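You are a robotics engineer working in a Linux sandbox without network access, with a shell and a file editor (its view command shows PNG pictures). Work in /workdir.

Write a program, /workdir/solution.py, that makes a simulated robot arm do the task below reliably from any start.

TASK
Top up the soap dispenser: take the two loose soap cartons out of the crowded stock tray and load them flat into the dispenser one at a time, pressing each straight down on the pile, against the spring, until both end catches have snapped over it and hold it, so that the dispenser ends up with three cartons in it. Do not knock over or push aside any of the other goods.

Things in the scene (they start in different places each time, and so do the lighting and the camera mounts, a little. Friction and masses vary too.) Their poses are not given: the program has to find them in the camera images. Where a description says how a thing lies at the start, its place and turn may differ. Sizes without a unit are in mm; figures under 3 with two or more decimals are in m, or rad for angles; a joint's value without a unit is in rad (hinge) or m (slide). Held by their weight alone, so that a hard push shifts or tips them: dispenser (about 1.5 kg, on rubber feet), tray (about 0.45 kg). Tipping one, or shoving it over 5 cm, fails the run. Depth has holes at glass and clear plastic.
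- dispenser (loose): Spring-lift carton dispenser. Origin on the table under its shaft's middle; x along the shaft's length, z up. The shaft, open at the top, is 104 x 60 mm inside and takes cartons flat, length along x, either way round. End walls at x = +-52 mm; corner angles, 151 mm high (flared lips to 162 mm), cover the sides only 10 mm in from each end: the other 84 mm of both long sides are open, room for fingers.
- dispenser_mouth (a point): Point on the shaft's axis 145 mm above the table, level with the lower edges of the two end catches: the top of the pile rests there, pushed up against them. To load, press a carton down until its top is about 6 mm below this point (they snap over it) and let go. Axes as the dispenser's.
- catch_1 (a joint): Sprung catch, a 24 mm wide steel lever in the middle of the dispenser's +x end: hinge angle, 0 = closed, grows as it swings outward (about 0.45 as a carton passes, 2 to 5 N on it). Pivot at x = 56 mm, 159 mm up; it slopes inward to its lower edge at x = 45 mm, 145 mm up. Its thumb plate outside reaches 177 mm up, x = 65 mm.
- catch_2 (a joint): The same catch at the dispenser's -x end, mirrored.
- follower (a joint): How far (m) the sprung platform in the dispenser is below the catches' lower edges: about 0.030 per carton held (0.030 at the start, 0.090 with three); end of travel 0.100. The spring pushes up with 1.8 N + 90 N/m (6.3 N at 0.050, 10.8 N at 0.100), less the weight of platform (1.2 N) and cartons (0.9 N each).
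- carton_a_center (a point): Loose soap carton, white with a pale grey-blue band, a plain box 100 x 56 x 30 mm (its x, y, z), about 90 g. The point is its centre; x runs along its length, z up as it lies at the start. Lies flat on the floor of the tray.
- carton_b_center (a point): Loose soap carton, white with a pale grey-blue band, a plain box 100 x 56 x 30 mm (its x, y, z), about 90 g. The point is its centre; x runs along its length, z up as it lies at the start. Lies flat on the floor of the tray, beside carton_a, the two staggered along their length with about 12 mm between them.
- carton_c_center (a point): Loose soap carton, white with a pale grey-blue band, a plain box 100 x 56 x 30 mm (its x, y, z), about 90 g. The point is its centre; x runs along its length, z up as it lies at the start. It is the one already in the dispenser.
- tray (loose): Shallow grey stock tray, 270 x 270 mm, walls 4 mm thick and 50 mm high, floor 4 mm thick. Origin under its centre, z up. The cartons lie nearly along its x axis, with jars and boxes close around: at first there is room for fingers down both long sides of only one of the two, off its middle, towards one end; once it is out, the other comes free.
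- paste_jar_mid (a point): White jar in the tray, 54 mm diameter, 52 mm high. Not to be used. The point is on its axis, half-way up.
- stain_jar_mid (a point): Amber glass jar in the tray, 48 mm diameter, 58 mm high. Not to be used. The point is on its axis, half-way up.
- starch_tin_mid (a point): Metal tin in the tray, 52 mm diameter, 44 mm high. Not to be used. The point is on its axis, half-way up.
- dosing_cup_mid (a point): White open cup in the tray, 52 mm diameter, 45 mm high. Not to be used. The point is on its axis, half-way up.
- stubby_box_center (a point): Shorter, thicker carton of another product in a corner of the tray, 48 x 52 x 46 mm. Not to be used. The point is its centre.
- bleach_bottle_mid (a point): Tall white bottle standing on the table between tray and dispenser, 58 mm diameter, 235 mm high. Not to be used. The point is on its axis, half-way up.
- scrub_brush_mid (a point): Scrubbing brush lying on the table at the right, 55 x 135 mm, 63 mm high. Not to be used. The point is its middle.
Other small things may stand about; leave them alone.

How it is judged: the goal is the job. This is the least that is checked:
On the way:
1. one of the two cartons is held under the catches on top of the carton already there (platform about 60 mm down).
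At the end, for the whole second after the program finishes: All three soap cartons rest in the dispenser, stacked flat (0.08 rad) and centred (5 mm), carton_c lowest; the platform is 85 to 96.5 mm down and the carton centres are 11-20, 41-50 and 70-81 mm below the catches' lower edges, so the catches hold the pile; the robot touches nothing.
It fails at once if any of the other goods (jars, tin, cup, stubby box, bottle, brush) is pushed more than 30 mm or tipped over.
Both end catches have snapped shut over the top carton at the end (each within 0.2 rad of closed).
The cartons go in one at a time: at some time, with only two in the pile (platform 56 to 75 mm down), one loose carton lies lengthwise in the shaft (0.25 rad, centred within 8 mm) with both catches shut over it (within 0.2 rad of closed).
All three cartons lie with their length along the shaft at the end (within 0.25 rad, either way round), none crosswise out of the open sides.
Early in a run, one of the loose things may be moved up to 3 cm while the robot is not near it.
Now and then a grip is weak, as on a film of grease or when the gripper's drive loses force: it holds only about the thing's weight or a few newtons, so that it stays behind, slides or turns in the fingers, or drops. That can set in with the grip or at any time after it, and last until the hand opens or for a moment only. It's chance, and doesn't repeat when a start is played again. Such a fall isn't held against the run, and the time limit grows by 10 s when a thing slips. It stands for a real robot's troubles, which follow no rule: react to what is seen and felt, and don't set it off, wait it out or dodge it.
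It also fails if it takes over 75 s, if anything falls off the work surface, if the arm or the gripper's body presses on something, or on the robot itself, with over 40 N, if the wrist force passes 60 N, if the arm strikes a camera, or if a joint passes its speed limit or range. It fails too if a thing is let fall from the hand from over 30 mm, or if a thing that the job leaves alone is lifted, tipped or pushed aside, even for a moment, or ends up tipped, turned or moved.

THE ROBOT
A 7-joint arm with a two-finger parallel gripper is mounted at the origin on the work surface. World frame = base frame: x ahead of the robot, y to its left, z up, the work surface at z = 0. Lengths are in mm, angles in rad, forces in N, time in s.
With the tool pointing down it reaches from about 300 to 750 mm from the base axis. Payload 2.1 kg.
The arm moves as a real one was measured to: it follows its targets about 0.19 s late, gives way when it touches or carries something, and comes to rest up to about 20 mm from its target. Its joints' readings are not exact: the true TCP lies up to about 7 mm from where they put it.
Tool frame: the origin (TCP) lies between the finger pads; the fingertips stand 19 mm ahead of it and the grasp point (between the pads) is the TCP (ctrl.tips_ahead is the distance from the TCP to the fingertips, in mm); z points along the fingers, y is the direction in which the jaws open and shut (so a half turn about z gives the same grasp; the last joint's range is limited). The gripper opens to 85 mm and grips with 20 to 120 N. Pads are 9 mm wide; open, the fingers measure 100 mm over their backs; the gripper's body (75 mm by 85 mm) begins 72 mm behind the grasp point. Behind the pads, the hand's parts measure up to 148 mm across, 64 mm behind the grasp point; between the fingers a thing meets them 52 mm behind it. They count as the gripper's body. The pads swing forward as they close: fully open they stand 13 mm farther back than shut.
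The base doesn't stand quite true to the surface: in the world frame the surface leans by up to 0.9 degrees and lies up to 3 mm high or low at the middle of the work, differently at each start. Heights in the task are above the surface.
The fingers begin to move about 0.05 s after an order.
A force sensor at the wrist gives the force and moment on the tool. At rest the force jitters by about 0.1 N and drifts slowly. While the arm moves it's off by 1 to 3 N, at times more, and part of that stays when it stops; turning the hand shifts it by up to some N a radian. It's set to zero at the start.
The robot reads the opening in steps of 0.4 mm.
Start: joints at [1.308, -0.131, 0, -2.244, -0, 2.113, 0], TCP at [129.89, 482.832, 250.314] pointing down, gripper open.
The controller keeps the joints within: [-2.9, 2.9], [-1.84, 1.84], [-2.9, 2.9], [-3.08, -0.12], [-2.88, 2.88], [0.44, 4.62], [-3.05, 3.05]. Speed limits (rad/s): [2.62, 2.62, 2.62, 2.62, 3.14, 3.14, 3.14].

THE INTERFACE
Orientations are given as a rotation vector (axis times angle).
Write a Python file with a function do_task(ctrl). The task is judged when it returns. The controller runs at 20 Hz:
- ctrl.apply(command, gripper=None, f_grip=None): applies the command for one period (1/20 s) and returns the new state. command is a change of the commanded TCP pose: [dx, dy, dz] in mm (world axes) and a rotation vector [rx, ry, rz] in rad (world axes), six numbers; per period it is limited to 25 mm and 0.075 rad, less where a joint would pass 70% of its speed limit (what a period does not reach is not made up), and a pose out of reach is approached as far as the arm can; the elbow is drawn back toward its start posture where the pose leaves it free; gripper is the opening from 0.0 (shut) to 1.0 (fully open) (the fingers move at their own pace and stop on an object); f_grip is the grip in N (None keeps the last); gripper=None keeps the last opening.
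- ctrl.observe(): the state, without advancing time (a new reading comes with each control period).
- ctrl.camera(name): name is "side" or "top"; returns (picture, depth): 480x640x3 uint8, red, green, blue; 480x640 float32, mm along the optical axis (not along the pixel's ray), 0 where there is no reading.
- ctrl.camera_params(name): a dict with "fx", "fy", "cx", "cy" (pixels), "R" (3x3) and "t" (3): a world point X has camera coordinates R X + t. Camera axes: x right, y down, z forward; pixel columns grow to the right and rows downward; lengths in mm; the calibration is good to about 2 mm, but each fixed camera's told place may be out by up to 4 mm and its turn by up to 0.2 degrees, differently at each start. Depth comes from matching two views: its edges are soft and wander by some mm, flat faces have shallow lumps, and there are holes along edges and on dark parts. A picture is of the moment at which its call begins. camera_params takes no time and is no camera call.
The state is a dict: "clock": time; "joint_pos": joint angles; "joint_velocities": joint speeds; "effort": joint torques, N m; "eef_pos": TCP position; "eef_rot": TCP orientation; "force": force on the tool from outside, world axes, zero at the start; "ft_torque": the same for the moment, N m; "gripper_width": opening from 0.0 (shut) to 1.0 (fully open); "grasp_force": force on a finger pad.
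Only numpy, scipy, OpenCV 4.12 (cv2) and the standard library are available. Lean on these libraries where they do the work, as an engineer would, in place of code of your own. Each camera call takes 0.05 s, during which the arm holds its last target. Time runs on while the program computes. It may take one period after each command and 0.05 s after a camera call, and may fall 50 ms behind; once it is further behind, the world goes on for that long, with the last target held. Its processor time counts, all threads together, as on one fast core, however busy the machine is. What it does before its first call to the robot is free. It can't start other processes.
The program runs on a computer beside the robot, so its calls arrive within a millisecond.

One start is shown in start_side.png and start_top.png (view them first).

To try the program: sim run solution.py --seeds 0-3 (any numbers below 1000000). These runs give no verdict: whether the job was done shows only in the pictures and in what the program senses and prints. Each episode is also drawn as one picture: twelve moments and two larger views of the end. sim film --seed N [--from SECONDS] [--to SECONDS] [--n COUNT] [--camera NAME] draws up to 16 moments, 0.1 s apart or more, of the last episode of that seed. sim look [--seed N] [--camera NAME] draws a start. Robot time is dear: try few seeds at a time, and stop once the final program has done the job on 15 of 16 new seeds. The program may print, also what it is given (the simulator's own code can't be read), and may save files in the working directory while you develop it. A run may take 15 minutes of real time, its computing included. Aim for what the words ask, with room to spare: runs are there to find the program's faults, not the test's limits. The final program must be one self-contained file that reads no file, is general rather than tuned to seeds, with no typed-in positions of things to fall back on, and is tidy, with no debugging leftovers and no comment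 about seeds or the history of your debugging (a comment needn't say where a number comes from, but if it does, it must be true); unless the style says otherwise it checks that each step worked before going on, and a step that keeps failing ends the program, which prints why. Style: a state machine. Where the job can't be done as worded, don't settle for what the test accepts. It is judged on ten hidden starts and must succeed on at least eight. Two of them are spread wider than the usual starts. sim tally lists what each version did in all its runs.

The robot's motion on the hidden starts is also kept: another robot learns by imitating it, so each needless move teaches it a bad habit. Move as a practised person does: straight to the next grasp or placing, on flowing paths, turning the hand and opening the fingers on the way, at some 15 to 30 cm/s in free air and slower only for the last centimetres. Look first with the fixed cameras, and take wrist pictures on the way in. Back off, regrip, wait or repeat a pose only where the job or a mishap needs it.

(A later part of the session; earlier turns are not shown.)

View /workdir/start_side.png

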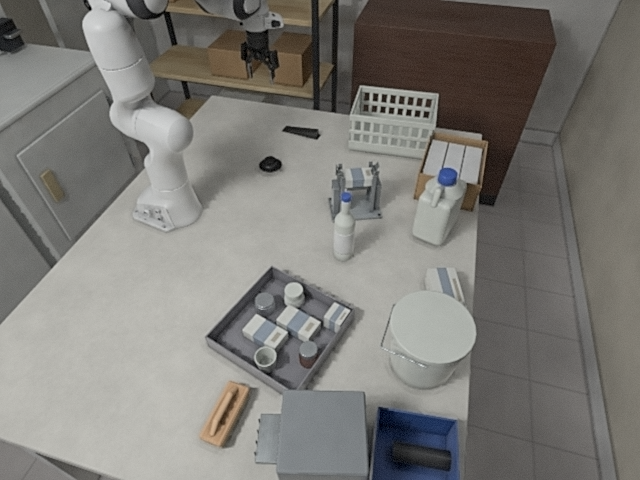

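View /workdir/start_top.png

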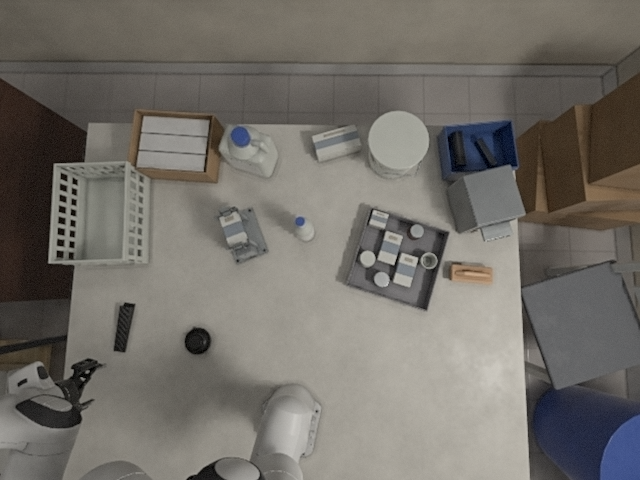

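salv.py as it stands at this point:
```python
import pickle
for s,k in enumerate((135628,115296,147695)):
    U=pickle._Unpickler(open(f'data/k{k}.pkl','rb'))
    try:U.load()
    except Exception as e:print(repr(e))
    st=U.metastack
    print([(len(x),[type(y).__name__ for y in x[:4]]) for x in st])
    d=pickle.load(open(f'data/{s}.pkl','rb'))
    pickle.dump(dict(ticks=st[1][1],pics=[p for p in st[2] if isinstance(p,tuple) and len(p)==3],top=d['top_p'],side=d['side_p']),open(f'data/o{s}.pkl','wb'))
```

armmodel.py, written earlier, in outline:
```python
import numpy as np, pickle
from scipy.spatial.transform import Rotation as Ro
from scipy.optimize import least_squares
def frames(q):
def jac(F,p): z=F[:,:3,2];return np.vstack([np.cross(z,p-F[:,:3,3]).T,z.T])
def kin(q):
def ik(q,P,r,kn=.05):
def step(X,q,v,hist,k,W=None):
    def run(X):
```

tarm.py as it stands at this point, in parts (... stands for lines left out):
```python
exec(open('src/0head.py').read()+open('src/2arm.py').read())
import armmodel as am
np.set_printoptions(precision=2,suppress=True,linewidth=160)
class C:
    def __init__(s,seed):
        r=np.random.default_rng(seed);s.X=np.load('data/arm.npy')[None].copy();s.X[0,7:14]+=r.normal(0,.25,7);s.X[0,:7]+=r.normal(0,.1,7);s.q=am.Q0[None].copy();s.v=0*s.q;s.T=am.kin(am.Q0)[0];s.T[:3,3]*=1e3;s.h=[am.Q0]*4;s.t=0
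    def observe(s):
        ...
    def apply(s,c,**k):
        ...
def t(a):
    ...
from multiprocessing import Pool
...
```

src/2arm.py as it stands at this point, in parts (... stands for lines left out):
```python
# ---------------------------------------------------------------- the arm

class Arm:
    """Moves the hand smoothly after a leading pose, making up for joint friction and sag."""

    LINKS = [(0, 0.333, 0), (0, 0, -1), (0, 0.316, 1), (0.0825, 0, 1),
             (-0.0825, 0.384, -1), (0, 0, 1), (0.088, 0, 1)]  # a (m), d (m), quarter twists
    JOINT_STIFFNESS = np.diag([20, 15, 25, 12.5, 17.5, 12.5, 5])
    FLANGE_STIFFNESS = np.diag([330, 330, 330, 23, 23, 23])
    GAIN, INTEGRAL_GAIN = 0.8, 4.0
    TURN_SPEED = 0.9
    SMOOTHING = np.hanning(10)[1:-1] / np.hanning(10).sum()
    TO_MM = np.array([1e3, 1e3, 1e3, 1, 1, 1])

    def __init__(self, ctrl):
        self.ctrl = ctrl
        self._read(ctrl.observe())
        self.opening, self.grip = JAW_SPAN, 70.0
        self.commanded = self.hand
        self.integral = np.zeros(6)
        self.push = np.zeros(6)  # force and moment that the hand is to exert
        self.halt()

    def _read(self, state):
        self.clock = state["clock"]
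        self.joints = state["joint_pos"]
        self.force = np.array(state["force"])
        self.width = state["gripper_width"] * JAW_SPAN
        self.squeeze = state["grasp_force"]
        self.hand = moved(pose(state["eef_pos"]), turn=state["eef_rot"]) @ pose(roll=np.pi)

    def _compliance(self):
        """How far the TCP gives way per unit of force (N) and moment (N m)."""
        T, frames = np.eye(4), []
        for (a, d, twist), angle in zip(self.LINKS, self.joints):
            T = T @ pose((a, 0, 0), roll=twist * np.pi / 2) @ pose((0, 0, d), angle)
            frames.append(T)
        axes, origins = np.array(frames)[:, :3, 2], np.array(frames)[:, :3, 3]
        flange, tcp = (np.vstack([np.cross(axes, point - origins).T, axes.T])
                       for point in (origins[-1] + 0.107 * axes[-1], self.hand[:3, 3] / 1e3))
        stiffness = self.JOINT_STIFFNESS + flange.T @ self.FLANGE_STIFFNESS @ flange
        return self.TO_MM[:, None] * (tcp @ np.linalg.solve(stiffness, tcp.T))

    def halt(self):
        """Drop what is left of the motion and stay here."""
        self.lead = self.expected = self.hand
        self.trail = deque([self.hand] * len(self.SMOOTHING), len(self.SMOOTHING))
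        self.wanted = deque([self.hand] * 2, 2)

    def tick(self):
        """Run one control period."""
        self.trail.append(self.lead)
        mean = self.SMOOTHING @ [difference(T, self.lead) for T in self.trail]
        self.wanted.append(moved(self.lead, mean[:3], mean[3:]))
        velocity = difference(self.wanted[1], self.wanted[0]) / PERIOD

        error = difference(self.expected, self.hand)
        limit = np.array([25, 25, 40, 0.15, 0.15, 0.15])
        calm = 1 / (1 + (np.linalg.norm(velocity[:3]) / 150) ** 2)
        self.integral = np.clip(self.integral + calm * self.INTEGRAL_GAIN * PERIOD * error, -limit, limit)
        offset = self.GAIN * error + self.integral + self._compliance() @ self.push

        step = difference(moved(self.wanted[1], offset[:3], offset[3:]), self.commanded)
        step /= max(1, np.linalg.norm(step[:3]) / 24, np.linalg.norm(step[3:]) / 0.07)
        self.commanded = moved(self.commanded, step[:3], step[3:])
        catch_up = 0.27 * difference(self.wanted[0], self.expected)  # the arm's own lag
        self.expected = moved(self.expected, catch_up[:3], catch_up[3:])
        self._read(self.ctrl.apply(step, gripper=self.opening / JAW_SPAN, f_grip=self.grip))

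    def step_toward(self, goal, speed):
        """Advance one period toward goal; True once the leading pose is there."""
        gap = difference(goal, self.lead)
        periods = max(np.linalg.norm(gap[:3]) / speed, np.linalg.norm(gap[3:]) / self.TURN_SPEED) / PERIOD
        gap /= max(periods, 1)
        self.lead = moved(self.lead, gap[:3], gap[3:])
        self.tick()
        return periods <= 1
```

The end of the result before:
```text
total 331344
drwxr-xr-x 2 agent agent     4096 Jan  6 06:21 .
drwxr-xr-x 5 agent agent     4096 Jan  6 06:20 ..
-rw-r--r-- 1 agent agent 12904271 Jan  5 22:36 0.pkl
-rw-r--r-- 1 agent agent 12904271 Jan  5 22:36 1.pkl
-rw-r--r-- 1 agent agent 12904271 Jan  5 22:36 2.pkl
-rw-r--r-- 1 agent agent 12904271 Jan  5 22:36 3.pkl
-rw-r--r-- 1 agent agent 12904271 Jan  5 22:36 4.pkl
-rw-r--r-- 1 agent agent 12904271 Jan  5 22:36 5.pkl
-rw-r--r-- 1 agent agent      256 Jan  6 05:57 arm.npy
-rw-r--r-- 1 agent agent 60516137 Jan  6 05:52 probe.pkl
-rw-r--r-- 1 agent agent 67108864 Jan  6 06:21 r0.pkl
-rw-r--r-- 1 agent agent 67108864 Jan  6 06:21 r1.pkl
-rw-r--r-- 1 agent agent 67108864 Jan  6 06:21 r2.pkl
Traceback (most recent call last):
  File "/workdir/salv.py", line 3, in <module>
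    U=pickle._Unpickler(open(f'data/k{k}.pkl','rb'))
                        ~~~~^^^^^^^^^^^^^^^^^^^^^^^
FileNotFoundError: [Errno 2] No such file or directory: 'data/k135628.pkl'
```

```bash
cd /workdir; sed -i "s/data\/k{k}/data\/r{s}/" salv.py; python3 salv.py; rm data/r?.pkl
cat > an.py <<'E'
import pickle,sys
exec(''.join(open(f'src/{f}.py').read() for f in('0head','1vis','2arm','3plan')))
np.set_printoptions(precision=1,suppress=True,linewidth=170)
def hand(s): return moved(pose(s["eef_pos"]), turn=s["eef_rot"]) @ pose(roll=np.pi)
def crop(im,cam,X,h=36,S=384,T=None):
    a,b=cam.project(np.asarray(X)).astype(int);o=cv2.resize(cv2.getRectSubPix(im[...,::-1].copy(),(2*h,2*h),(a-.5,b-.5)),(S,S),interpolation=cv2.INTER_CUBIC)
    if T is not None:
        for x in(-50,-17,17,50):
            for y,z in((-28,15),(28,15),(-28,-15)):
                p=(cam.project(to_world(T,np.array([x,y,z])))-(a-h,b-h)+.5)*S/2/h;cv2.circle(o,tuple(int(v) for v in p),2,(0,0,255),-1)
    return o
def sheet(o,n=5,f='a.png'):
    o=o+[o[0]*0]*(-len(o)%n);cv2.imwrite(f,np.vstack([np.hstack(o[i:i+n]) for i in range(0,len(o),n)]))
E
cat > a1.py <<'E'
exec(open('an.py').read())
o=[]
for sd in range(3):
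    R=pickle.load(open(f'data/o{sd}.pkl','rb'))
    class C: camera_params=lambda s,n:R[n]
    cam=Camera(C(),'side');P=[p for p in R['pics'] if p[0]=='side']
    for i in (1,2,3,7,8): n,k,(im,d)=P[i];o.append(crop(im,cam,R['ticks'][k-1][0]['eef_pos']-[0,0,15]))
    if sd<2:
      tk=R['ticks']
      for a,b in((P[7][1],P[8][1]-14),(len(tk)-75,len(tk)-14)):
        print()
        for s,c,e,I,p in tk[a:b:2]: H=hand(s);print(round(s['clock'],2),s['eef_pos'],difference(H,e)*[1,1,1,1e3,1e3,1e3],'F',s['force']@H[:3,:3],'cz',round(c[2,3]-H[2,3],1),round(s['gripper_width']*85,1),round(s['grasp_force']))
    else:
      for s,c,e,I,p in R['ticks'][P[2][1]-18:P[2][1]+2]: H=hand(s);print(round(s['clock'],2),s['eef_pos'],s['force'],round(s['gripper_width']*85,1),round(s['grasp_force']))
sheet(o)
E
python3 a1.py
```

View /workdir/a.png

```text
EOFError()
[(1, ['dict']), (4, ['str', 'list', 'str', 'list']), (34, ['tuple', 'tuple', 'tuple', 'tuple'])]
EOFError()
[(1, ['dict']), (4, ['str', 'list', 'str', 'list']), (34, ['tuple', 'tuple', 'tuple', 'tuple'])]
EOFError()
[(1, ['dict']), (4, ['str', 'list', 'str', 'list']), (34, ['tuple', 'tuple', 'tuple', 'tuple'])]

8.85 [ 529.5 -206.6  225.7] [-4.5 -5.5  1.8  9.4 -0.9  0.9] F [ 0.6 -1.4 -1.4] cz 4.8 53.3 73
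8.95 [ 534.7 -193.8  225.6] [ 1.8  8.6  1.6 10.  -2.2 20.3] F [ 0.4 -1.2 -1.3] cz 2.9 53.3 73
9.05 [ 536.6 -189.   225.2] [ 4.3 14.3  1.3  5.8 -1.3 21.6] F [ 0.7  0.4 -1.1] cz 1.3 53.3 73
9.15 [ 534.1 -195.2  224.3] [ 2.4  9.1  1.8  0.9 -0.3 10.5] F [ 1.4  0.8 -0.5] cz -3.6 53.3 73
9.25 [ 529.3 -207.3  222.5] [ -1.8  -0.9   3.6  -0.8  -1.3 -11.2] F [ 1.7 -1.1 -0.4] cz -10.7 53.3 73
9.35 [ 524.7 -217.2  218.6] [ -5.6  -8.3   5.   -2.1  -2.9 -23.7] F [ 2.1 -1.9 -0.7] cz -15.9 53.3 73
9.45 [ 523.  -219.6  211.8] [ -6.6  -8.5   3.5  -3.6  -2.1 -17.9] F [ 1.6 -2.3 -0.1] cz -15.7 53.3 73
9.55 [ 525.3 -214.2  203.5] [-4.  -1.7  0.  -4.3  1.  -4.4] F [ 1.3 -1.2 -1.4] cz -10.0 53.3 73
9.65 [ 529.2 -207.1  196. ] [ 0.1  6.  -3.1 -4.7  4.4 10.1] F [ 2.  -0.5 -0.9] cz -3.4 53.3 73
9.75 [ 531.3 -205.4  190.9] [ 2.3  8.1 -3.9 -5.8  5.5 14.6] F [ 1.2  0.1 -1.4] cz 0.9 53.3 73
9.85 [ 530.2 -210.9  188.7] [ 1.2  2.8 -2.  -7.   4.7  5.1] F [ 1.2 -0.1 -0.7] cz 0.1 53.3 73
9.95 [ 527.4 -219.4  188.2] [-1.4 -5.6  1.6 -8.   2.8 -8.4] F [ 1.3 -1.3 -1.1] cz -5.4 53.3 73
10.05 [ 525.6 -223.9  186.8] [ -3.3 -10.    4.2  -8.2   0.8 -11.1] F [ 1.1 -1.7 -0.7] cz -11.6 53.3 73
10.15 [ 526.1 -220.6  182.6] [-2.8 -6.7  4.  -7.6  0.1 -4. ] F [ 1.4 -1.9  1.4] cz -14.3 53.3 73
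10.25 [ 528.7 -214.5  180. ] [-0.2 -0.6  5.5 -6.7 -0.7  7.3] F [ 0.4 -4.2  9.1] cz -22.1 53.3 74
10.35 [ 530.6 -210.   175.4] [ 1.7  3.9  4.8 -6.7 -2.1 15.4] F [ 2.  -2.7 10.2] cz -26.5 53.3 74
10.45 [ 531.1 -210.5  173. ] [ 2.2  3.5  6.4 -4.3 -4.6  9.9] F [-2.5  1.1 14. ] cz -38.8 53.3 74
10.55 [ 530.9 -211.   172.1] [ 2.   2.9  9.5  1.8 -8.2  1.2] F [-3.4  1.7 22.8] cz -52.3 53.3 75
10.65 [ 530.8 -211.1  171.2] [-0.  -0.  -0.6  0.4 -0.8 -0.6] F [-4.8  1.4 31.1] cz -40.5 53.3 75
10.75 [ 527.5 -211.   159. ] [ -3.3   0.  -12.7   1.9   7.9  -2.3] F [ 1.7 -2.2  2.3] cz -14.6 66.5 0
10.85 [ 522.9 -210.1  140.2] [ -8.    1.  -31.5   5.8  27.1  -2.9] F [ 0.7 -2.1 -4.2] cz 46.7 81.5 0
10.95 [ 527.  -210.7  142. ] [ -3.8   0.4 -29.7   3.3  20.2  -1.2] F [ 1.7 -1.2 -3.8] cz 68.8 84.8 0

21.4 [ 524.5 -191.9  223.3] [ 3.6  4.9  0.  -1.5  4.8 16.7] F [ 1.1  0.4 -0.7] cz 1.8 52.9 73
21.5 [ 523.  -195.5  223.2] [ 2.   2.2  2.6 -1.   4.9  9.3] F [ 1.4 -0.2 -1. ] cz -6.7 52.9 73
21.6 [ 519.2 -200.9  221.2] [-1.9 -1.7  5.5  1.4  8.4 -3. ] F [ 1.5 -0.7 -0.1] cz -15.6 52.9 73
21.7 [ 516.2 -204.3  215.9] [ -4.9  -3.8   5.7   3.1  10.4 -12.3] F [ 1.2 -2.2 -0.1] cz -19.1 52.9 73
21.8 [ 516.7 -203.9  207.4] [ -4.4  -2.5   2.1   2.2   7.9 -12.5] F [-2.4 -2.6  6.9] cz -14.8 52.9 74
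21.9 [ 518.7 -201.2  202.1] [-2.5  0.7  1.3  0.8  6.4 -6.6] F [-0.5 -3.4  5.1] cz -17.9 52.9 74
22.0 [ 520.6 -200.8  198.7] [-0.5  1.4  2.1 -1.3  3.1 -2.9] F [ 0.2 -3.4  5.3] cz -19.9 52.9 74
22.1 [ 521.1 -201.3  194.3] [-0.   1.   1.9 -0.5  2.4 -1.7] F [ 0.3 -1.8  5.5] cz -22.2 52.9 74
22.2 [ 521.1 -201.3  188.2] [-0.   1.1 -0.2  0.9  2.9 -1.6] F [-0.1 -1.   4.7] cz -19.4 52.9 74
22.3 [ 521.2 -201.2  182.3] [ 0.1  1.2 -2.   1.1  3.  -1.2] F [ 0.5 -0.5  7.4] cz -15.5 52.9 74
22.4 [ 522.2 -201.8  179.9] [ 1.   0.6 -0.4 -0.1  0.4 -0.6] F [-0.3 -0.7  7.4] cz -18.3 52.9 74
22.5 [ 522.5 -202.   178.4] [ 1.4  0.4  2.1 -0.5 -1.7 -0.1] F [ 0.7 -0.8  8.2] cz -23.9 52.9 74
22.6 [ 522.9 -202.6  176.4] [ 1.8 -0.2  4.1 -1.7 -4.9  1.6] F [ 0.4 -1.7 10.9] cz -30.2 52.9 74
22.7 [ 523.  -203.4  174.6] [ 1.9 -1.   6.3 -1.2 -7.6  2.9] F [-0.1 -1.5 15.8] cz -41.7 52.9 75
22.8 [ 522.4 -204.1  169.4] [ 1.3 -1.6  5.1 -1.3 -8.1  1.8] F [ 2.3 -0.5  9.2] cz -44.5 52.9 74
22.9 [ 522.4 -203.8  157. ] [ 1.3 -1.3 -3.3 -2.2 -5.4  2.2] F [ 3.2 -1.1  8.8] cz -29.3 52.9 74
23.0 [ 522.6 -203.6  146.3] [  1.5  -1.1 -10.   -2.2   0.1   3.3] F [ 2.9 -2.2  8.2] cz -12.1 52.9 74
23.1 [ 522.6 -203.6  142.7] [ 1.5 -1.1 -9.6 -1.6  2.4  3.4] F [ 3.7 -1.5  6.5] cz -5.2 52.9 74
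23.2 [ 522.6 -203.6  142.7] [ 1.5 -1.1 -5.6 -0.9  2.1  3.1] F [ 3.  -1.5  5.9] cz -6.3 52.9 74
23.3 [ 522.6 -203.6  142.7] [ 1.5 -1.1 -1.6 -0.3  2.   2.9] F [ 2.9 -1.5  6.3] cz -10.8 52.9 74
23.4 [ 522.6 -203.6  142.6] [ 1.5 -1.1  2.3  0.1  1.4  2.8] F [ 2.1 -1.9  8.4] cz -17.8 52.9 74
23.5 [ 522.6 -203.6  141.7] [ 1.5 -1.1  5.3 -0.2 -0.8  2.5] F [ 2.1 -1.5  9. ] cz -26.5 52.9 74
23.6 [ 522.5 -203.5  139.1] [ 1.4 -1.   6.1 -2.2 -6.4  2.4] F [ 4.2 -1.5  9.9] cz -30.7 52.9 74
23.7 [ 522.4 -203.4  134.5] [  1.3  -0.9   3.8  -4.  -10.4   2.5] F [ 4.4 -1.7  9.5] cz -28.4 52.9 74
23.8 [ 522.5 -203.3  129.3] [ 1.3 -0.9 -0.1 -4.  -9.1  2.8] F [ 1.7 -1.3 27.9] cz -21.6 52.9 77
23.9 [ 521.8 -202.9  128.3] [-0.7  0.4 -1.   1.9  2.  -0.8] F [ 2.9 -0.3  2.6] cz -23.8 58.8 0
24.0 [ 515.8 -199.1  117.4] [ -6.7   4.2 -11.9  10.   18.7  -0.6] F [ 0.6 -1.6 -0.7] cz 9.5 73.5 0
24.1 [ 514.2 -197.6  112. ] [ -8.2   5.7 -17.3  11.8  23.7   0.9] F [ 0.8 -0.6 -1.9] cz 32.9 84.8 0
24.2 [ 519.4 -199.6  118.4] [ -3.1   3.7 -10.9   6.7   8.8   0.8] F [ 0.9 -0.7 -1.2] cz 32.6 84.8 0
24.3 [ 527.1 -203.7  131. ] [  4.6  -0.4   1.7  -1.5 -15.4  -1.5] F [ 2.  -0.5  0. ] cz 16.2 84.8 0
24.4 [ 529.8 -206.1  140.2] [  7.4  -2.8   9.5  -5.3 -28.6  -4. ] F [ 1.2 -1.1  0.8] cz 4.2 84.8 0

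8.95 [647.7 175.6 220.2] [-0.1  6.5  0.  -3.   1.2 -1.7] F [-0.6  1.1 -1.2] cz 0.6 53.3 73
9.05 [649.8 166.3 218.2] [  2.   -4.5  -2.5  -5.7   3.7 -16.1] F [ 0.3 -0.7 -1.2] cz 6.4 53.3 73
9.15 [650.9 161.5 217.7] [  3.1 -10.   -2.9  -6.3   4.3 -22.4] F [-0.7 -1.2 -0. ] cz 7.4 53.3 73
9.25 [650.3 164.2 217.8] [  2.4  -7.3  -1.5  -5.2   4.3 -16.3] F [ 0.  -0.5 -0.5] cz 2.1 53.3 73
9.35 [648.6 171.  217.9] [ 0.5  0.5  2.4 -3.9  4.5 -5.8] F [-0.7  0.3 -0.5] cz -7.3 53.3 73
9.45 [646.9 175.  216.5] [-1.5  6.1  6.3 -4.3  6.4  0.6] F [-0.1  1.4  0.2] cz -16.4 53.3 73
9.55 [647.  173.1 210.9] [-1.7  5.5  5.8 -5.3  6.3 -0.5] F [0.4 1.3 0.5] cz -19.5 53.3 73
9.65 [648.7 167.  201.3] [-0.2  0.2  1.  -7.   4.2 -3.3] F [-0.3 -0.3 -0.4] cz -14.0 53.3 73
9.75 [650.1 161.  191.5] [ 1.2 -5.5 -4.5 -8.1  4.1 -4.4] F [-0.6 -0.2 -0.4] cz -2.7 53.3 73
9.85 [650.4 159.3 185.3] [ 1.4 -6.9 -6.5 -8.2  5.4 -3.3] F [-0.6 -0.1 -1.3] cz 5.0 53.3 73
9.95 [650.2 161.7 184.3] [ 1.3 -4.4 -3.4 -7.2  4.1  0.1] F [-0.7 -0.1 -0.8] cz 3.8 53.3 73
10.05 [650.5 165.4 184.7] [ 1.6 -0.6  1.  -5.8 -0.1  5.3] F [0.5 0.2 0.2] cz -3.1 53.3 73
10.15 [650.5 168.  183.8] [ 1.5  2.   4.2 -4.8 -3.3  9. ] F [0.1 0.4 0.5] cz -10.5 53.3 73
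10.25 [649.3 167.6 179.8] [ 0.3  1.6  4.2 -4.8 -3.3  9.1] F [-0.1  0.3  0.2] cz -14.1 53.3 73
10.35 [648.9 166.5 174.1] [-0.1  0.5  2.5 -4.9 -4.8  7.9] F [ 2.3 -0.1  4.9] cz -12.5 53.3 73
10.45 [651.  166.8 172.3] [  2.1   0.8   4.7  -3.2 -11.3   7.4] F [0.6 1.5 8.7] cz -20.2 53.3 73
10.55 [650.9 166.7 172. ] [  1.9   0.7   8.4  -2.9 -10.7   6.9] F [ 1.2  0.7 10. ] cz -34.3 53.3 73
10.65 [651.  166.5 170.3] [  2.    0.5  10.7  -1.7 -10.1   4.9] F [ 0.3  1.1 17.2] cz -47.9 53.3 73
10.75 [651.1 166.4 169. ] [ 2.1  0.4 13.4  1.1 -9.3  0.8] F [-1.1  1.6 24.8] cz -67.0 53.3 74
10.85 [650.  165.8 163.9] [-1.  -0.5 -5.1  0.7  3.1 -3.6] F [-0.1  1.2  4.9] cz -47.0 59.1 0
10.95 [644.1 163.8 142.3] [ -7.   -2.5 -26.7  -4.6  24.7  -4.3] F [-0.   0.8 -0.2] cz 21.7 74.2 0
11.05 [643.2 163.6 131.4] [ -7.9  -2.8 -37.5  -6.   32.   -4.4] F [-0.8  0.7 -4.6] cz 71.5 84.8 0
11.15 [653.1 166.  148. ] [  2.1  -0.4 -21.    1.2   2.9  -4.6] F [ 0.4 -0.2 -3.1] cz 67.6 84.8 0

22.2 [628.3 160.9 213.4] [-2.5  3.5  4.9 -8.8  8.   0.1] F [-0.5  0.8  0.6] cz -17.7 52.2 74
22.3 [632.1 157.9 207. ] [ 0.8  1.   3.2 -7.1  4.3 -3.2] F [-0.8  6.3 11.9] cz -18.5 52.2 76
22.4 [632.4 158.4 206.4] [ 0.7  1.8  7.  -5.7  3.5 -3.8] F [-2.3  5.2 11.4] cz -33.0 52.2 76
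22.5 [632.8 158.7 204.5] [ 1.   2.2  9.2 -4.5 -0.2 -2.9] F [-0.9  1.6  5.8] cz -45.6 52.2 75
22.6 [632.5 157.7 193.6] [ 0.6  1.3  2.5 -2.9 -1.4  0.4] F [-0.3  4.5  8.3] cz -37.7 52.2 75
22.7 [632.7 157.1 179.5] [ 0.7  0.7 -7.6 -1.7 -0.5  4.1] F [-1.4  0.3 10. ] cz -19.1 52.2 76
22.8 [633.1 155.1 175.1] [ 1.1 -1.2 -8.  -2.8  1.7  5.6] F [-0.3  4.3  6.9] cz -11.2 52.2 75
22.9 [633.1 155.1 174.3] [ 1.1 -1.2 -4.8 -3.6  2.   5.6] F [-0.4  2.8  6.1] cz -11.2 52.2 75
23.0 [633.1 155.2 174.2] [ 1.1 -1.1 -0.8 -5.   1.5  6. ] F [-1.6  3.   7.2] cz -16.2 52.2 75
23.1 [633.  155.3 173.4] [ 1.  -1.   2.3 -5.   0.7  5.4] F [-1.6  3.2  7.3] cz -22.8 52.2 75
23.2 [632.9 155.1 170.7] [ 0.9 -1.2  3.7 -3.6 -2.2  4.1] F [-0.7  2.3  8. ] cz -27.4 52.2 75
23.3 [632.7 155.1 166.1] [ 0.7 -1.2  3.  -1.7 -5.   2.5] F [-0.5  2.4  8.4] cz -29.1 52.2 75
23.4 [632.6 155.2 159.7] [ 0.6 -1.1  0.7 -1.4 -5.1  2.2] F [-0.8  1.7  8.1] cz -26.8 52.2 75
23.5 [632.6 155.2 153.8] [ 0.6 -1.1 -1.3 -2.1 -2.9  2.2] F [-0.9  1.7  8. ] cz -23.2 52.2 75
23.6 [632.6 155.2 149.5] [ 0.6 -1.1 -1.5 -2.7 -0.5  1.9] F [-1.2  1.6  8.9] cz -21.6 52.2 75
23.7 [632.6 155.2 147.1] [ 0.5 -1.   0.1 -2.8  0.5  1.5] F [-1.2  1.7  9.1] cz -23.9 52.2 75
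23.8 [632.5 155.2 145.1] [ 0.5 -1.1  2.1 -2.4 -0.7  0.7] F [-1.6  1.2  9.8] cz -28.4 52.2 75
23.9 [632.4 155.2 142. ] [ 0.4 -1.1  3.  -1.7 -2.3  0.3] F [-1.6  1.4 10.5] cz -32.1 52.2 75
24.0 [632.3 155.3 136.6] [ 0.3 -1.   1.3 -1.  -3.   0. ] F [-0.2  1.7  9.2] cz -30.0 52.2 75
24.1 [632.6 155.3 132.5] [ 0.6 -1.   0.  -0.9 -3.2  0.8] F [-6.8  2.4 13.5] cz -23.6 52.2 76
24.2 [632.4 155.3 132.5] [ 0.4 -1.   1.8 -1.3 -3.1  0.9] F [-5.3  2.1 16.9] cz -31.1 52.2 76
24.3 [632.3 155.3 132.4] [ 0.3 -1.   2.7 -1.4 -2.9  0.7] F [-5.1  1.7 18.7] cz -36.9 52.2 76
24.4 [632.3 155.3 132.3] [ 0.3 -1.   3.1 -1.2 -2.6  0.6] F [-4.7  1.6 20.2] cz -42.1 52.2 76
24.5 [632.2 155.3 132.2] [ 0.2 -1.   3.3 -1.1 -2.4  0.5] F [-4.8  1.7 22.2] cz -46.2 52.2 77
24.6 [632.2 155.3 132.1] [ 0.2 -1.   3.4 -1.1 -2.3  0.5] F [-5.4  1.6 24.5] cz -50.6 52.2 77
24.7 [631.5 155.3 129.7] [-0.7  0.1 -2.5  0.5  2.6 -0.9] F [0.7 0.9 4. ] cz -46.4 58.0 0
24.8 [627.8 154.6 113.4] [ -4.4  -0.7 -18.8  -0.6  17.1  -3.1] F [ 0.   0.5 -1.4] cz 12.4 73.1 0
24.9 [626.4 153.2 101.7] [ -5.8  -2.1 -30.5  -2.9  25.5  -4.6] F [-0.   0.2 -4.2] cz 53.1 84.8 0
25.0 [632.9 153.9 111.5] [  0.7  -1.4 -20.6   0.5   7.2  -5.6] F [ 0.  -0.7 -2.8] cz 56.3 84.8 0
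25.1 [642.2 156.4 134.7] [ 10.    1.1   2.5   6.6 -23.4  -4.9] F [ 1.4 -1.   1.2] cz 25.8 84.8 0
25.2 [642.2 157.5 154.1] [ 10.    2.2  20.5   6.6 -31.5  -2.9] F [ 0.2 -0.1  2.2] cz -6.4 84.8 0
4.65 [599.  302.9  33.9] [ 0.1 -0.8  0.1] 84.8 0
4.7 [598.7 303.1  33.7] [-0.1 -0.8  0.4] 84.8 0
4.75 [597.9 303.9  33.5] [ 0.  -0.3  0. ] 84.8 0
4.8 [596.9 304.9  33. ] [ 0.1 -0.1 -0.1] 84.8 0
4.85 [595.8 306.1  32.6] [-0.1  0.1 -0.3] 84.8 0
4.9 [594.7 306.9  32.1] [-0.4 -0.2 -0.3] 79.0 0
4.95 [594.1 307.3  31.7] [-0.9 -0.4 -0.5] 71.6 0
5.0 [593.9 307.   31.5] [-0.6 -0.3 -0.6] 64.3 0
5.05 [594.1 306.2  31.4] [-0.8 -0.3 -0.1] 56.6 0
5.1 [594.7 306.1  33.2] [ 0.3 -0.3 -0.9] 52.9 73
5.15 [595.4 305.6  34.4] [-0.5 -0.4 -0.5] 52.9 73
5.2 [595.7 304.7  34.6] [-0.3 -0.1 -0.9] 52.9 73
5.25 [595.6 303.6  34.1] [-0.1 -0.1 -0.7] 52.9 73
5.3 [595.1 302.5  33.2] [-0.4 -0.1 -1.4] 52.9 73
5.35 [594.2 301.7  32.2] [-1.6 -0.1  8.4] 52.9 75
5.4 [594.  301.8  32.2] [-0.4 -0.6  1.3] 52.9 73
5.45 [593.8 302.   32.3] [-0.  -0.9  0.8] 52.9 73
5.5 [593.5 302.5  32.2] [-0.6 -0.8  0.5] 52.9 73
5.65 [592.4 304.7  32.3] [-0.2 -0.3  0.2] 52.9 73
5.7 [592.2 305.2  32.3] [ 0.1 -0.6  0.6] 52.9 73
```

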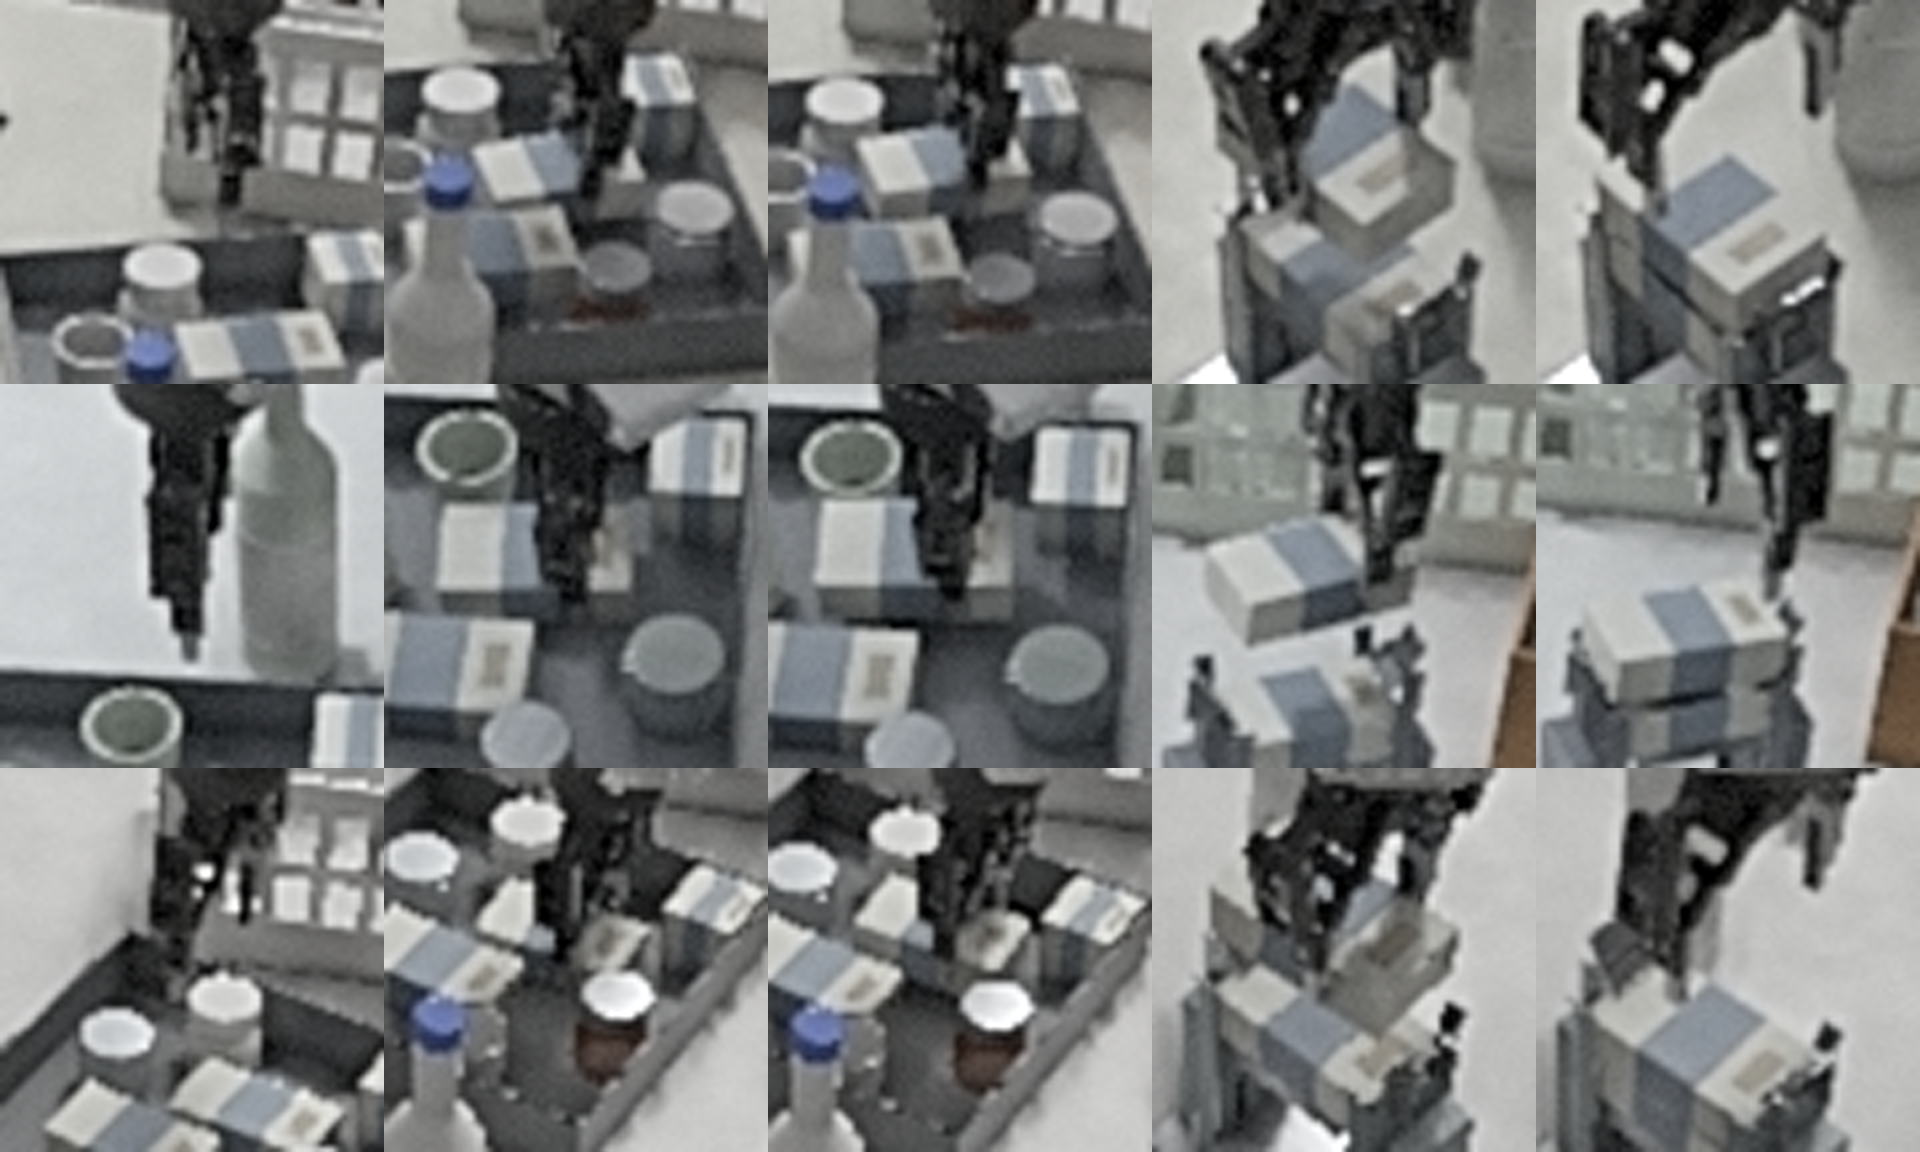

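```bash
cd /workdir; cat > fit2.py <<'E'
from armmodel import *
from multiprocessing import Pool
np.set_printoptions(precision=3,suppress=True,linewidth=160)
FL=np.diag([1,-1,-1.])
def prep(L):
    o=[];t=L[0][2]['clock']-.05
    for i,(P,r,s) in enumerate(L):
        n=round((s['clock']-t)/.05);t=s['clock'];k=kin(s['joint_pos']);f=np.array(s['force']);f=(f+L[max(i-1,0)][2]['force'])/2;f=f*(np.linalg.norm(f)>3.5)
        for j in range(n-1):o.append((o[-1][0],k,None,np.r_[f,0,0,0]))
        o.append((ik(L[min(i+4,len(L)-1)][2]['joint_pos'],P,r,0),k,s['joint_pos'],np.r_[f,0,0,0]))
    return o
D=[prep(log)]+[prep([(c[:3,3],Ro.from_matrix(c[:3,:3]@FL).as_rotvec(),s) for s,c,*_ in pickle.load(open(f'data/o{i}.pkl','rb'))['ticks']]) for i in range(3)]
def one(a):
    X,j=a;d=D[j];q=np.tile(d[0][2],(len(X),1));v=0*q;o=[];h=[d[0][0]]*4
    for qd,k,Q,W in d:
        h=h[1:]+[qd];q,v=step(X,q,v,h,k,W)
        if Q is not None:o.append((q-Q)@k[1].T*[1e3,1e3,1e3,200,200,200]*(.3 if W.any() else 1))
    return np.concatenate(o,1)
x0=np.r_[np.log([500,15,1,37,2,1,1,1,1,1,1,.5,.4,.5,.06]),0];p=Pool(4)
run=lambda X:np.c_[np.concatenate(p.map(one,[(X,j) for j in range(4)]),1),2*(X-x0)]
def jf(x): r=run(np.vstack([x,x+.02*np.eye(16)]));return ((r[1:]-r[0])/.02).T
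r=least_squares(lambda x:run(x[None])[0],np.load('data/arm.npy'),jf,max_nfev=20,loss='soft_l1',f_scale=2);print(np.exp(r.x),r.x[-1],r.fun[:-16].reshape(-1,6).std(0));np.save('data/arm2.npy',r.x)
E=np.exp(r.x);_,J,Jf,M=D[1][200][1];K=E[0]*Jf[:3].T@Jf[:3]+E[1]*Jf[3:].T@Jf[3:]+E[2]*np.diag(KQ);print(J@np.linalg.inv(K)@J.T*1e3)
print(one((r.x[None],1)).reshape(-1,6)[::8].round(1))
E
time OMP_NUM_THREADS=1 python3 fit2.py
```

```text
[414.177  24.469   0.809  40.175   3.335   1.028   0.943   0.515   1.016   0.392   0.832   1.075   0.627   0.429   0.097   0.16 ] -1.833155557298703 [1.159 1.099 1.258 0.566 0.521 1.702]
[[ 2.331  0.067  0.462 -1.036 -4.442  0.11 ]
 [ 0.067  2.609 -0.136  3.254  0.669  0.396]
 [ 0.462 -0.136  1.919 -0.486 -2.068  0.036]
 [-1.036  3.254 -0.486 14.444  1.938 -2.478]
 [-4.442  0.669 -2.068  1.938 18.535  1.014]
 [ 0.11   0.396  0.036 -2.478  1.014 31.657]]
[[-0.  -0.  -0.  -0.   0.   0. ]
 [-0.5 -1.6 -0.7 -0.7  0.2  0. ]
 [-2.4 -2.1  0.1 -0.6  0.4  0.5]
 [-2.  -2.1 -0.  -0.6  0.6  0.1]
 [-1.9 -1.8 -0.3 -0.3  0.9 -0.8]
 [-2.1 -0.9 -0.7 -0.   1.  -0.6]
 [-2.8 -0.9 -1.9 -0.2  1.3 -0.2]
 [-2.5  0.9 -1.6  0.4  1.4  0.1]
 [-1.4  2.1 -0.2  0.9  0.9  0.3]
 [-2.   0.6 -0.4 -0.5  1.1  0.5]
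 [-2.   1.  -0.5 -0.3  0.8  0.1]
 [-1.8  1.6  0.4  0.3  0.7 -1.5]
 [-1.4  1.2  1.6  1.   0.9  0. ]
 [-2.2  0.5  2.6  0.5  1.2  0.1]
 [-3.9  1.3  2.3  1.4  1.2  0.3]
 [-4.4  2.6  0.3  2.   1.  -1.1]
 [-1.  -3.   2.9  1.6  0.3 -0.9]
 [-0.7  0.2  1.   0.4  0.2 -0.1]
 [-3.2  0.2  3.6  1.1  0.3 -0.8]
 [-3.7  2.1  2.7  0.8 -0.1  0.9]
 [-3.1 -0.6  2.2 -0.1  0.   1.1]
 [-3.1  0.4  2.6  0.6  0.2 -0.1]
 [-3.  -0.3  2.   0.3  0.1  0.6]
 [-2.4  1.5  2.1  0.4  0.5  0.7]
 [-0.7 -0.6  0.7 -0.   0.1  0. ]
 [-0.5 -0.9  1.4 -0.1 -0.1 -0.1]
 [-4.2  0.6 -1.5  0.4  1.7  0.7]
 [-3.1 -0.   1.1  0.2 -0.4 -0. ]
 [-2.8  0.9  0.6  0.2  0.5  0.4]
 [-4.   0.8 -0.7 -0.   0.8  0.2]
 [-2.6  1.  -0.4 -0.3  0.4  0.8]
 [-2.9  0.4 -0.5 -0.4  1.1  0.6]
 [-3.1 -0.   0.1 -0.7  0.9  0.7]
 [-3.6 -0.1  1.  -0.9  1.   1.1]
 [-3.3  0.   0.7 -0.3  0.7  0.2]
 [-3.2 -0.9 -0.  -0.5  1.2 -0.1]
 [-2.9  0.2 -0.1 -0.6  0.6  0.5]
 [-2.2 -0.8  0.2 -0.6  0.5  0.1]
 [-2.1  0.6  0.8  0.2  0.5  0.1]
 [-3.4  0.1  0.3 -0.3  1.1  1.3]
 [-1.5  0.  -1.2 -0.6  0.3  0.3]
 [-1.1  0.3 -0.2 -0.4  0.1 -0.1]
 [-2.9  0.4  2.8 -0.3  0.7 -0. ]
 [-4.3 -1.5  1.   0.2  1.1 -0.7]
 [-3.9  0.5  2.3  1.1 -0.5 -0.9]
 [-4.9 -0.7  1.4  0.6  0.3 -0.3]
 [-3.7 -0.5  2.4  0.2 -0.5  0.7]
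 [-4.8 -1.1  0.8  0.6  0.3 -0.8]
 [-1.4  0.2  0.9  0.5 -0.  -0.3]
 [-2.1  1.   1.4  1.3 -0.1  0.1]
 [-2.4  1.9  1.5  1.4  0.2  0.2]
 [-0.6 -0.4  0.2  0.1 -0.1  0.1]
 [-0.5 -0.4  0.3  0.1 -0.   0. ]
 [-0.8 -0.4  0.9  0.2  0.1 -0.2]
 [-0.8 -0.9  0.3  0.1  0.  -0.4]
 [-0.6 -0.7  0.6  0.2  0.1 -0.4]
 [-1.5  0.3  3.   0.7 -0.2 -0.7]
 [-2.6  1.1  0.4  0.8  0.4 -0.5]
 [-2.9  0.8  1.8  0.6 -0.9 -0.6]]

real	0m24.776s
user	1m20.899s
sys	0m0.258s
```

```bash
cd /workdir; python3 - <<'E'
s=open('src/2arm.py').read()
s=s.replace("np.diag([20, 15, 25, 12.5, 17.5, 12.5, 5])","np.diag([32, 24, 40, 20, 28, 20, 8])").replace("[330, 330, 330, 23, 23, 23]","[415, 415, 415, 24, 24, 24]")
s=s.replace("    GAIN, INTEGRAL_GAIN = 0.8, 4.0\n","    FRICTION = np.array([0.5, 1.0, 0.4, 0.8, 1.0, 0.6, 0.4])\n")
s=s.replace("return self.TO_MM[:, None] * (tcp @ np.linalg.solve(stiffness, tcp.T))","return tcp, self.TO_MM[:, None] * (tcp @ np.linalg.inv(stiffness))").replace("_compliance","_model")
s=s.replace("        self.push =","        self.error = np.zeros(6)\n        self.turning = np.zeros(7)\n        self.push =")
s=s[:s.index("    def halt")]+'''    def halt(self):
        """Drop what is left of the motion and stay here."""
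        self.route = deque()
        self.lead = self.hand
        self.trail = deque([self.hand] * len(self.SMOOTHING), len(self.SMOOTHING))
        self.forecast = deque([self.hand] * 3, 3)
        self.expected = self.hand

    def go(self, *legs):
        self.route = deque(legs)

    def _advance(self):
        time = PERIOD
        while self.route and time > 0:
            goal, speed = self.route[0]
            gap = difference(goal, self.lead)
            needed = max(np.linalg.norm(gap[:3]) / speed, np.linalg.norm(gap[3:]) / self.TURN_SPEED, 1e-9)
            self.lead = moved(self.lead, *np.split(gap * min(time / needed, 1), 2))
            time -= needed
            if time >= 0:
                self.route.popleft()
        self.trail.append(self.lead)
        return moved(self.lead, *np.split(self.SMOOTHING @ [difference(T, self.lead) for T in self.trail], 2))

    def tick(self, skip=False):
        KP, KI, KD, FS, MASS, LAG, CALM, EG, EPS = self.PAR
        wanted = self._advance()
        self.forecast.append(moved(self.forecast[2], *np.split(LAG * difference(wanted, self.forecast[2]), 2)))
        self.expected = self.forecast[0]
        before, velocity = (difference(self.forecast[i + 1], self.forecast[i]) / PERIOD for i in (0, 1))
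        error = difference(self.expected, self.hand)
        calm = 1 / (1 + (np.linalg.norm(before[:3]) / CALM) ** 2)
        self.integral = self.integral + calm * KI * PERIOD * error
        jacobian, give = self._model()
        joint_speeds = np.linalg.pinv(jacobian) @ ((velocity + EG * error) / self.TO_MM)
        self.turning = np.clip(self.turning + np.clip(joint_speeds / EPS, -0.6, 0.6), -1, 1)
        inertia = MASS * (velocity - before) / PERIOD / 1e3 * (1, 1, 1, 0, 0, 0)
        torque = FS * self.FRICTION * self.turning + jacobian.T @ (self.push + inertia)
        offset = KP * error + KD * (error - self.error) + self.integral + give @ torque
        self.error = error
        step = difference(moved(wanted, offset[:3], offset[3:]), self.commanded) * (not skip)
        step /= max(1, np.linalg.norm(step[:3]) / 24, np.linalg.norm(step[3:]) / 0.07)
        self.commanded = moved(self.commanded, step[:3], step[3:])
        self._read(self.ctrl.apply(step, gripper=self.opening / JAW_SPAN, f_grip=self.grip))
'''
open('src/2arm.py','w').write(s)
t=open('tarm.py').read()
t=t[:t.index("def t(a)")].replace('arm.npy','arm2.npy').replace("s.q=am.Q0","s.X[0,14]+=(seed%3-1)*.12;s.q=am.Q0")+'''
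def t(a,full=False):
    Arm.PAR=a;o=[];rough=[]
    for seed in range(4):
        A=Arm(C(seed));x=(480,560,640,600)[seed];sg=(1,-1)[seed%2]
        for W in([([x,200*sg,115],FAST),([x,200*sg,65],150),([x,200*sg,30],SLOW)],[([x,200*sg,130],FAST),([x-90,0,220],FAST),([x,-170*sg,220],FAST),([x,-200*sg,220],130),([x,-200*sg,185],SLOW)]):
            A.go(*[(pose(p,p[1]/500),v) for p,v in W]);g=A.route[-1][0];e=[];k=0;c=[]
            while A.route:k+=1;A.tick(k%14==0);e.append(difference(A.hand,g)*[1,1,0,100,100,100])
            e=e[-3:]
            for i in range(20):A.tick();e.append(difference(A.hand,g)*[1,1,i>13,100,100,100]);c.append(A.commanded[:3,3])
            o.append(e);rough.append((np.diff(c,2,axis=0)**2).mean())
    o=np.array(o)**2
    if full:return np.sqrt(o.mean(0))[::3]
    return np.sqrt(o.sum(-1).mean())+.5*np.sqrt(np.mean(rough))
from multiprocessing import Pool
P=Pool(4);rg=np.random.default_rng(0);m=np.log([.2,2,.7,.6,3,.3,150,1.5,.08]);sd=np.array([.7,.4,.7,.3,.6,.12,.6,.7,.7])
print(P.map(t,[(.8,4,0,0,0,.27,150,0,1),(0,2,0,0,0,.3,150,0,1),(.3,2.5,1,0,0,.3,150,0,1),np.exp(m)]))
for it in range(9):
    X=m+sd*rg.normal(size=(32,9));c=np.array(P.map(t,np.exp(X)));b=X[np.argsort(c)[:7]];sd=.5*sd+.5*np.sqrt(((b-m)**2).mean(0));m=b.mean(0);print(np.sort(c)[:3],np.exp(m),flush=True)
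print(t(np.exp(m),True))
'''
open('tarm.py','w').write(t)
E
time OMP_NUM_THREADS=1 python3 tarm.py
```

```bash
cd /workdir; cat > a2.py <<'E'
exec(open('an.py').read())
o=[]
for sd in range(3):
    R=pickle.load(open(f'data/o{sd}.pkl','rb'))
    class C:
        camera_params=lambda s,n:R[n]
        def camera(s,n):return R['pics'][2*s.i+(n=='side')][2]
    c=C();c.i=0;E=Eyes(c);V=E.both();E.find_table(V)
    pile,*loose=E.align_cameras(V[1],E.flat_cartons(V[0],MOUTH)[:1]+E.flat_cartons(V[0],34))
    cl=E.clutter(V[0],hand(R['ticks'][0][0]))
    for T in loose:
        T=facing(T,0)
        for P in (cl,cv2.medianBlur(V[1].cloud(),3).reshape(-1,3)):
          im=np.zeros((400,400,3),np.uint8);L=to_local(T,P)
          for p in L[(abs(L[:,:2]).max(1)<100)&(L[:,2]>2)]:cv2.circle(im,(int(200-2*p[1]),int(200-2*p[0])),2,(0,255,0) if p[2]>22 else(255,255,255) if p[2]>8 else (0,0,255),-1)
          cv2.rectangle(im,(144,100),(256,300),(255,0,0));o.append(im)
sheet(o,4)
E
python3 a2.py
```

View /workdir/a.png

```text
[np.float64(4.569469182705561), np.float64(3.600882268897898), np.float64(2.5764974771911335), np.float64(2.2164497080988212)]
[1.84 2.07 2.22] [ 0.23  2.04  0.79  0.66  2.57  0.31 75.69  2.29  0.09]
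[1.92 1.97 1.99] [ 0.33  2.05  0.56  0.65  2.14  0.34 78.19  2.34  0.11]
[1.67 1.88 1.93] [ 0.27  1.84  0.55  0.64  1.51  0.34 68.05  2.08  0.12]
[1.65 1.76 1.82] [ 0.32  1.98  0.58  0.7   1.56  0.33 63.76  2.94  0.09]
[1.68 1.7  1.71] [ 0.38  2.19  0.7   0.75  1.57  0.34 70.82  3.76  0.11]
[1.62 1.63 1.68] [ 0.39  1.91  0.65  0.77  1.65  0.35 74.86  4.07  0.09]
[1.6  1.67 1.68] [ 0.36  2.07  0.72  0.76  1.74  0.34 78.61  4.56  0.07]
[1.57 1.58 1.58] [ 0.28  2.19  0.72  0.84  1.65  0.33 81.35  5.33  0.09]
[1.52 1.56 1.57] [ 0.32  2.26  0.83  0.85  1.63  0.33 78.86  4.73  0.1 ]
[[1.56 1.32 0.   0.58 0.46 0.46]
 [1.29 1.   0.   0.46 0.56 0.38]
 [0.73 1.09 0.   0.28 0.38 0.38]
 [0.74 0.58 0.   0.23 0.34 0.32]
 [0.48 0.4  0.   0.19 0.27 0.29]
 [0.55 0.42 0.   0.15 0.19 0.27]
 [0.72 0.42 1.18 0.15 0.2  0.23]
 [0.66 0.55 0.84 0.18 0.22 0.19]]

real	2m51.387s
user	11m8.604s
sys	0m0.272s
```

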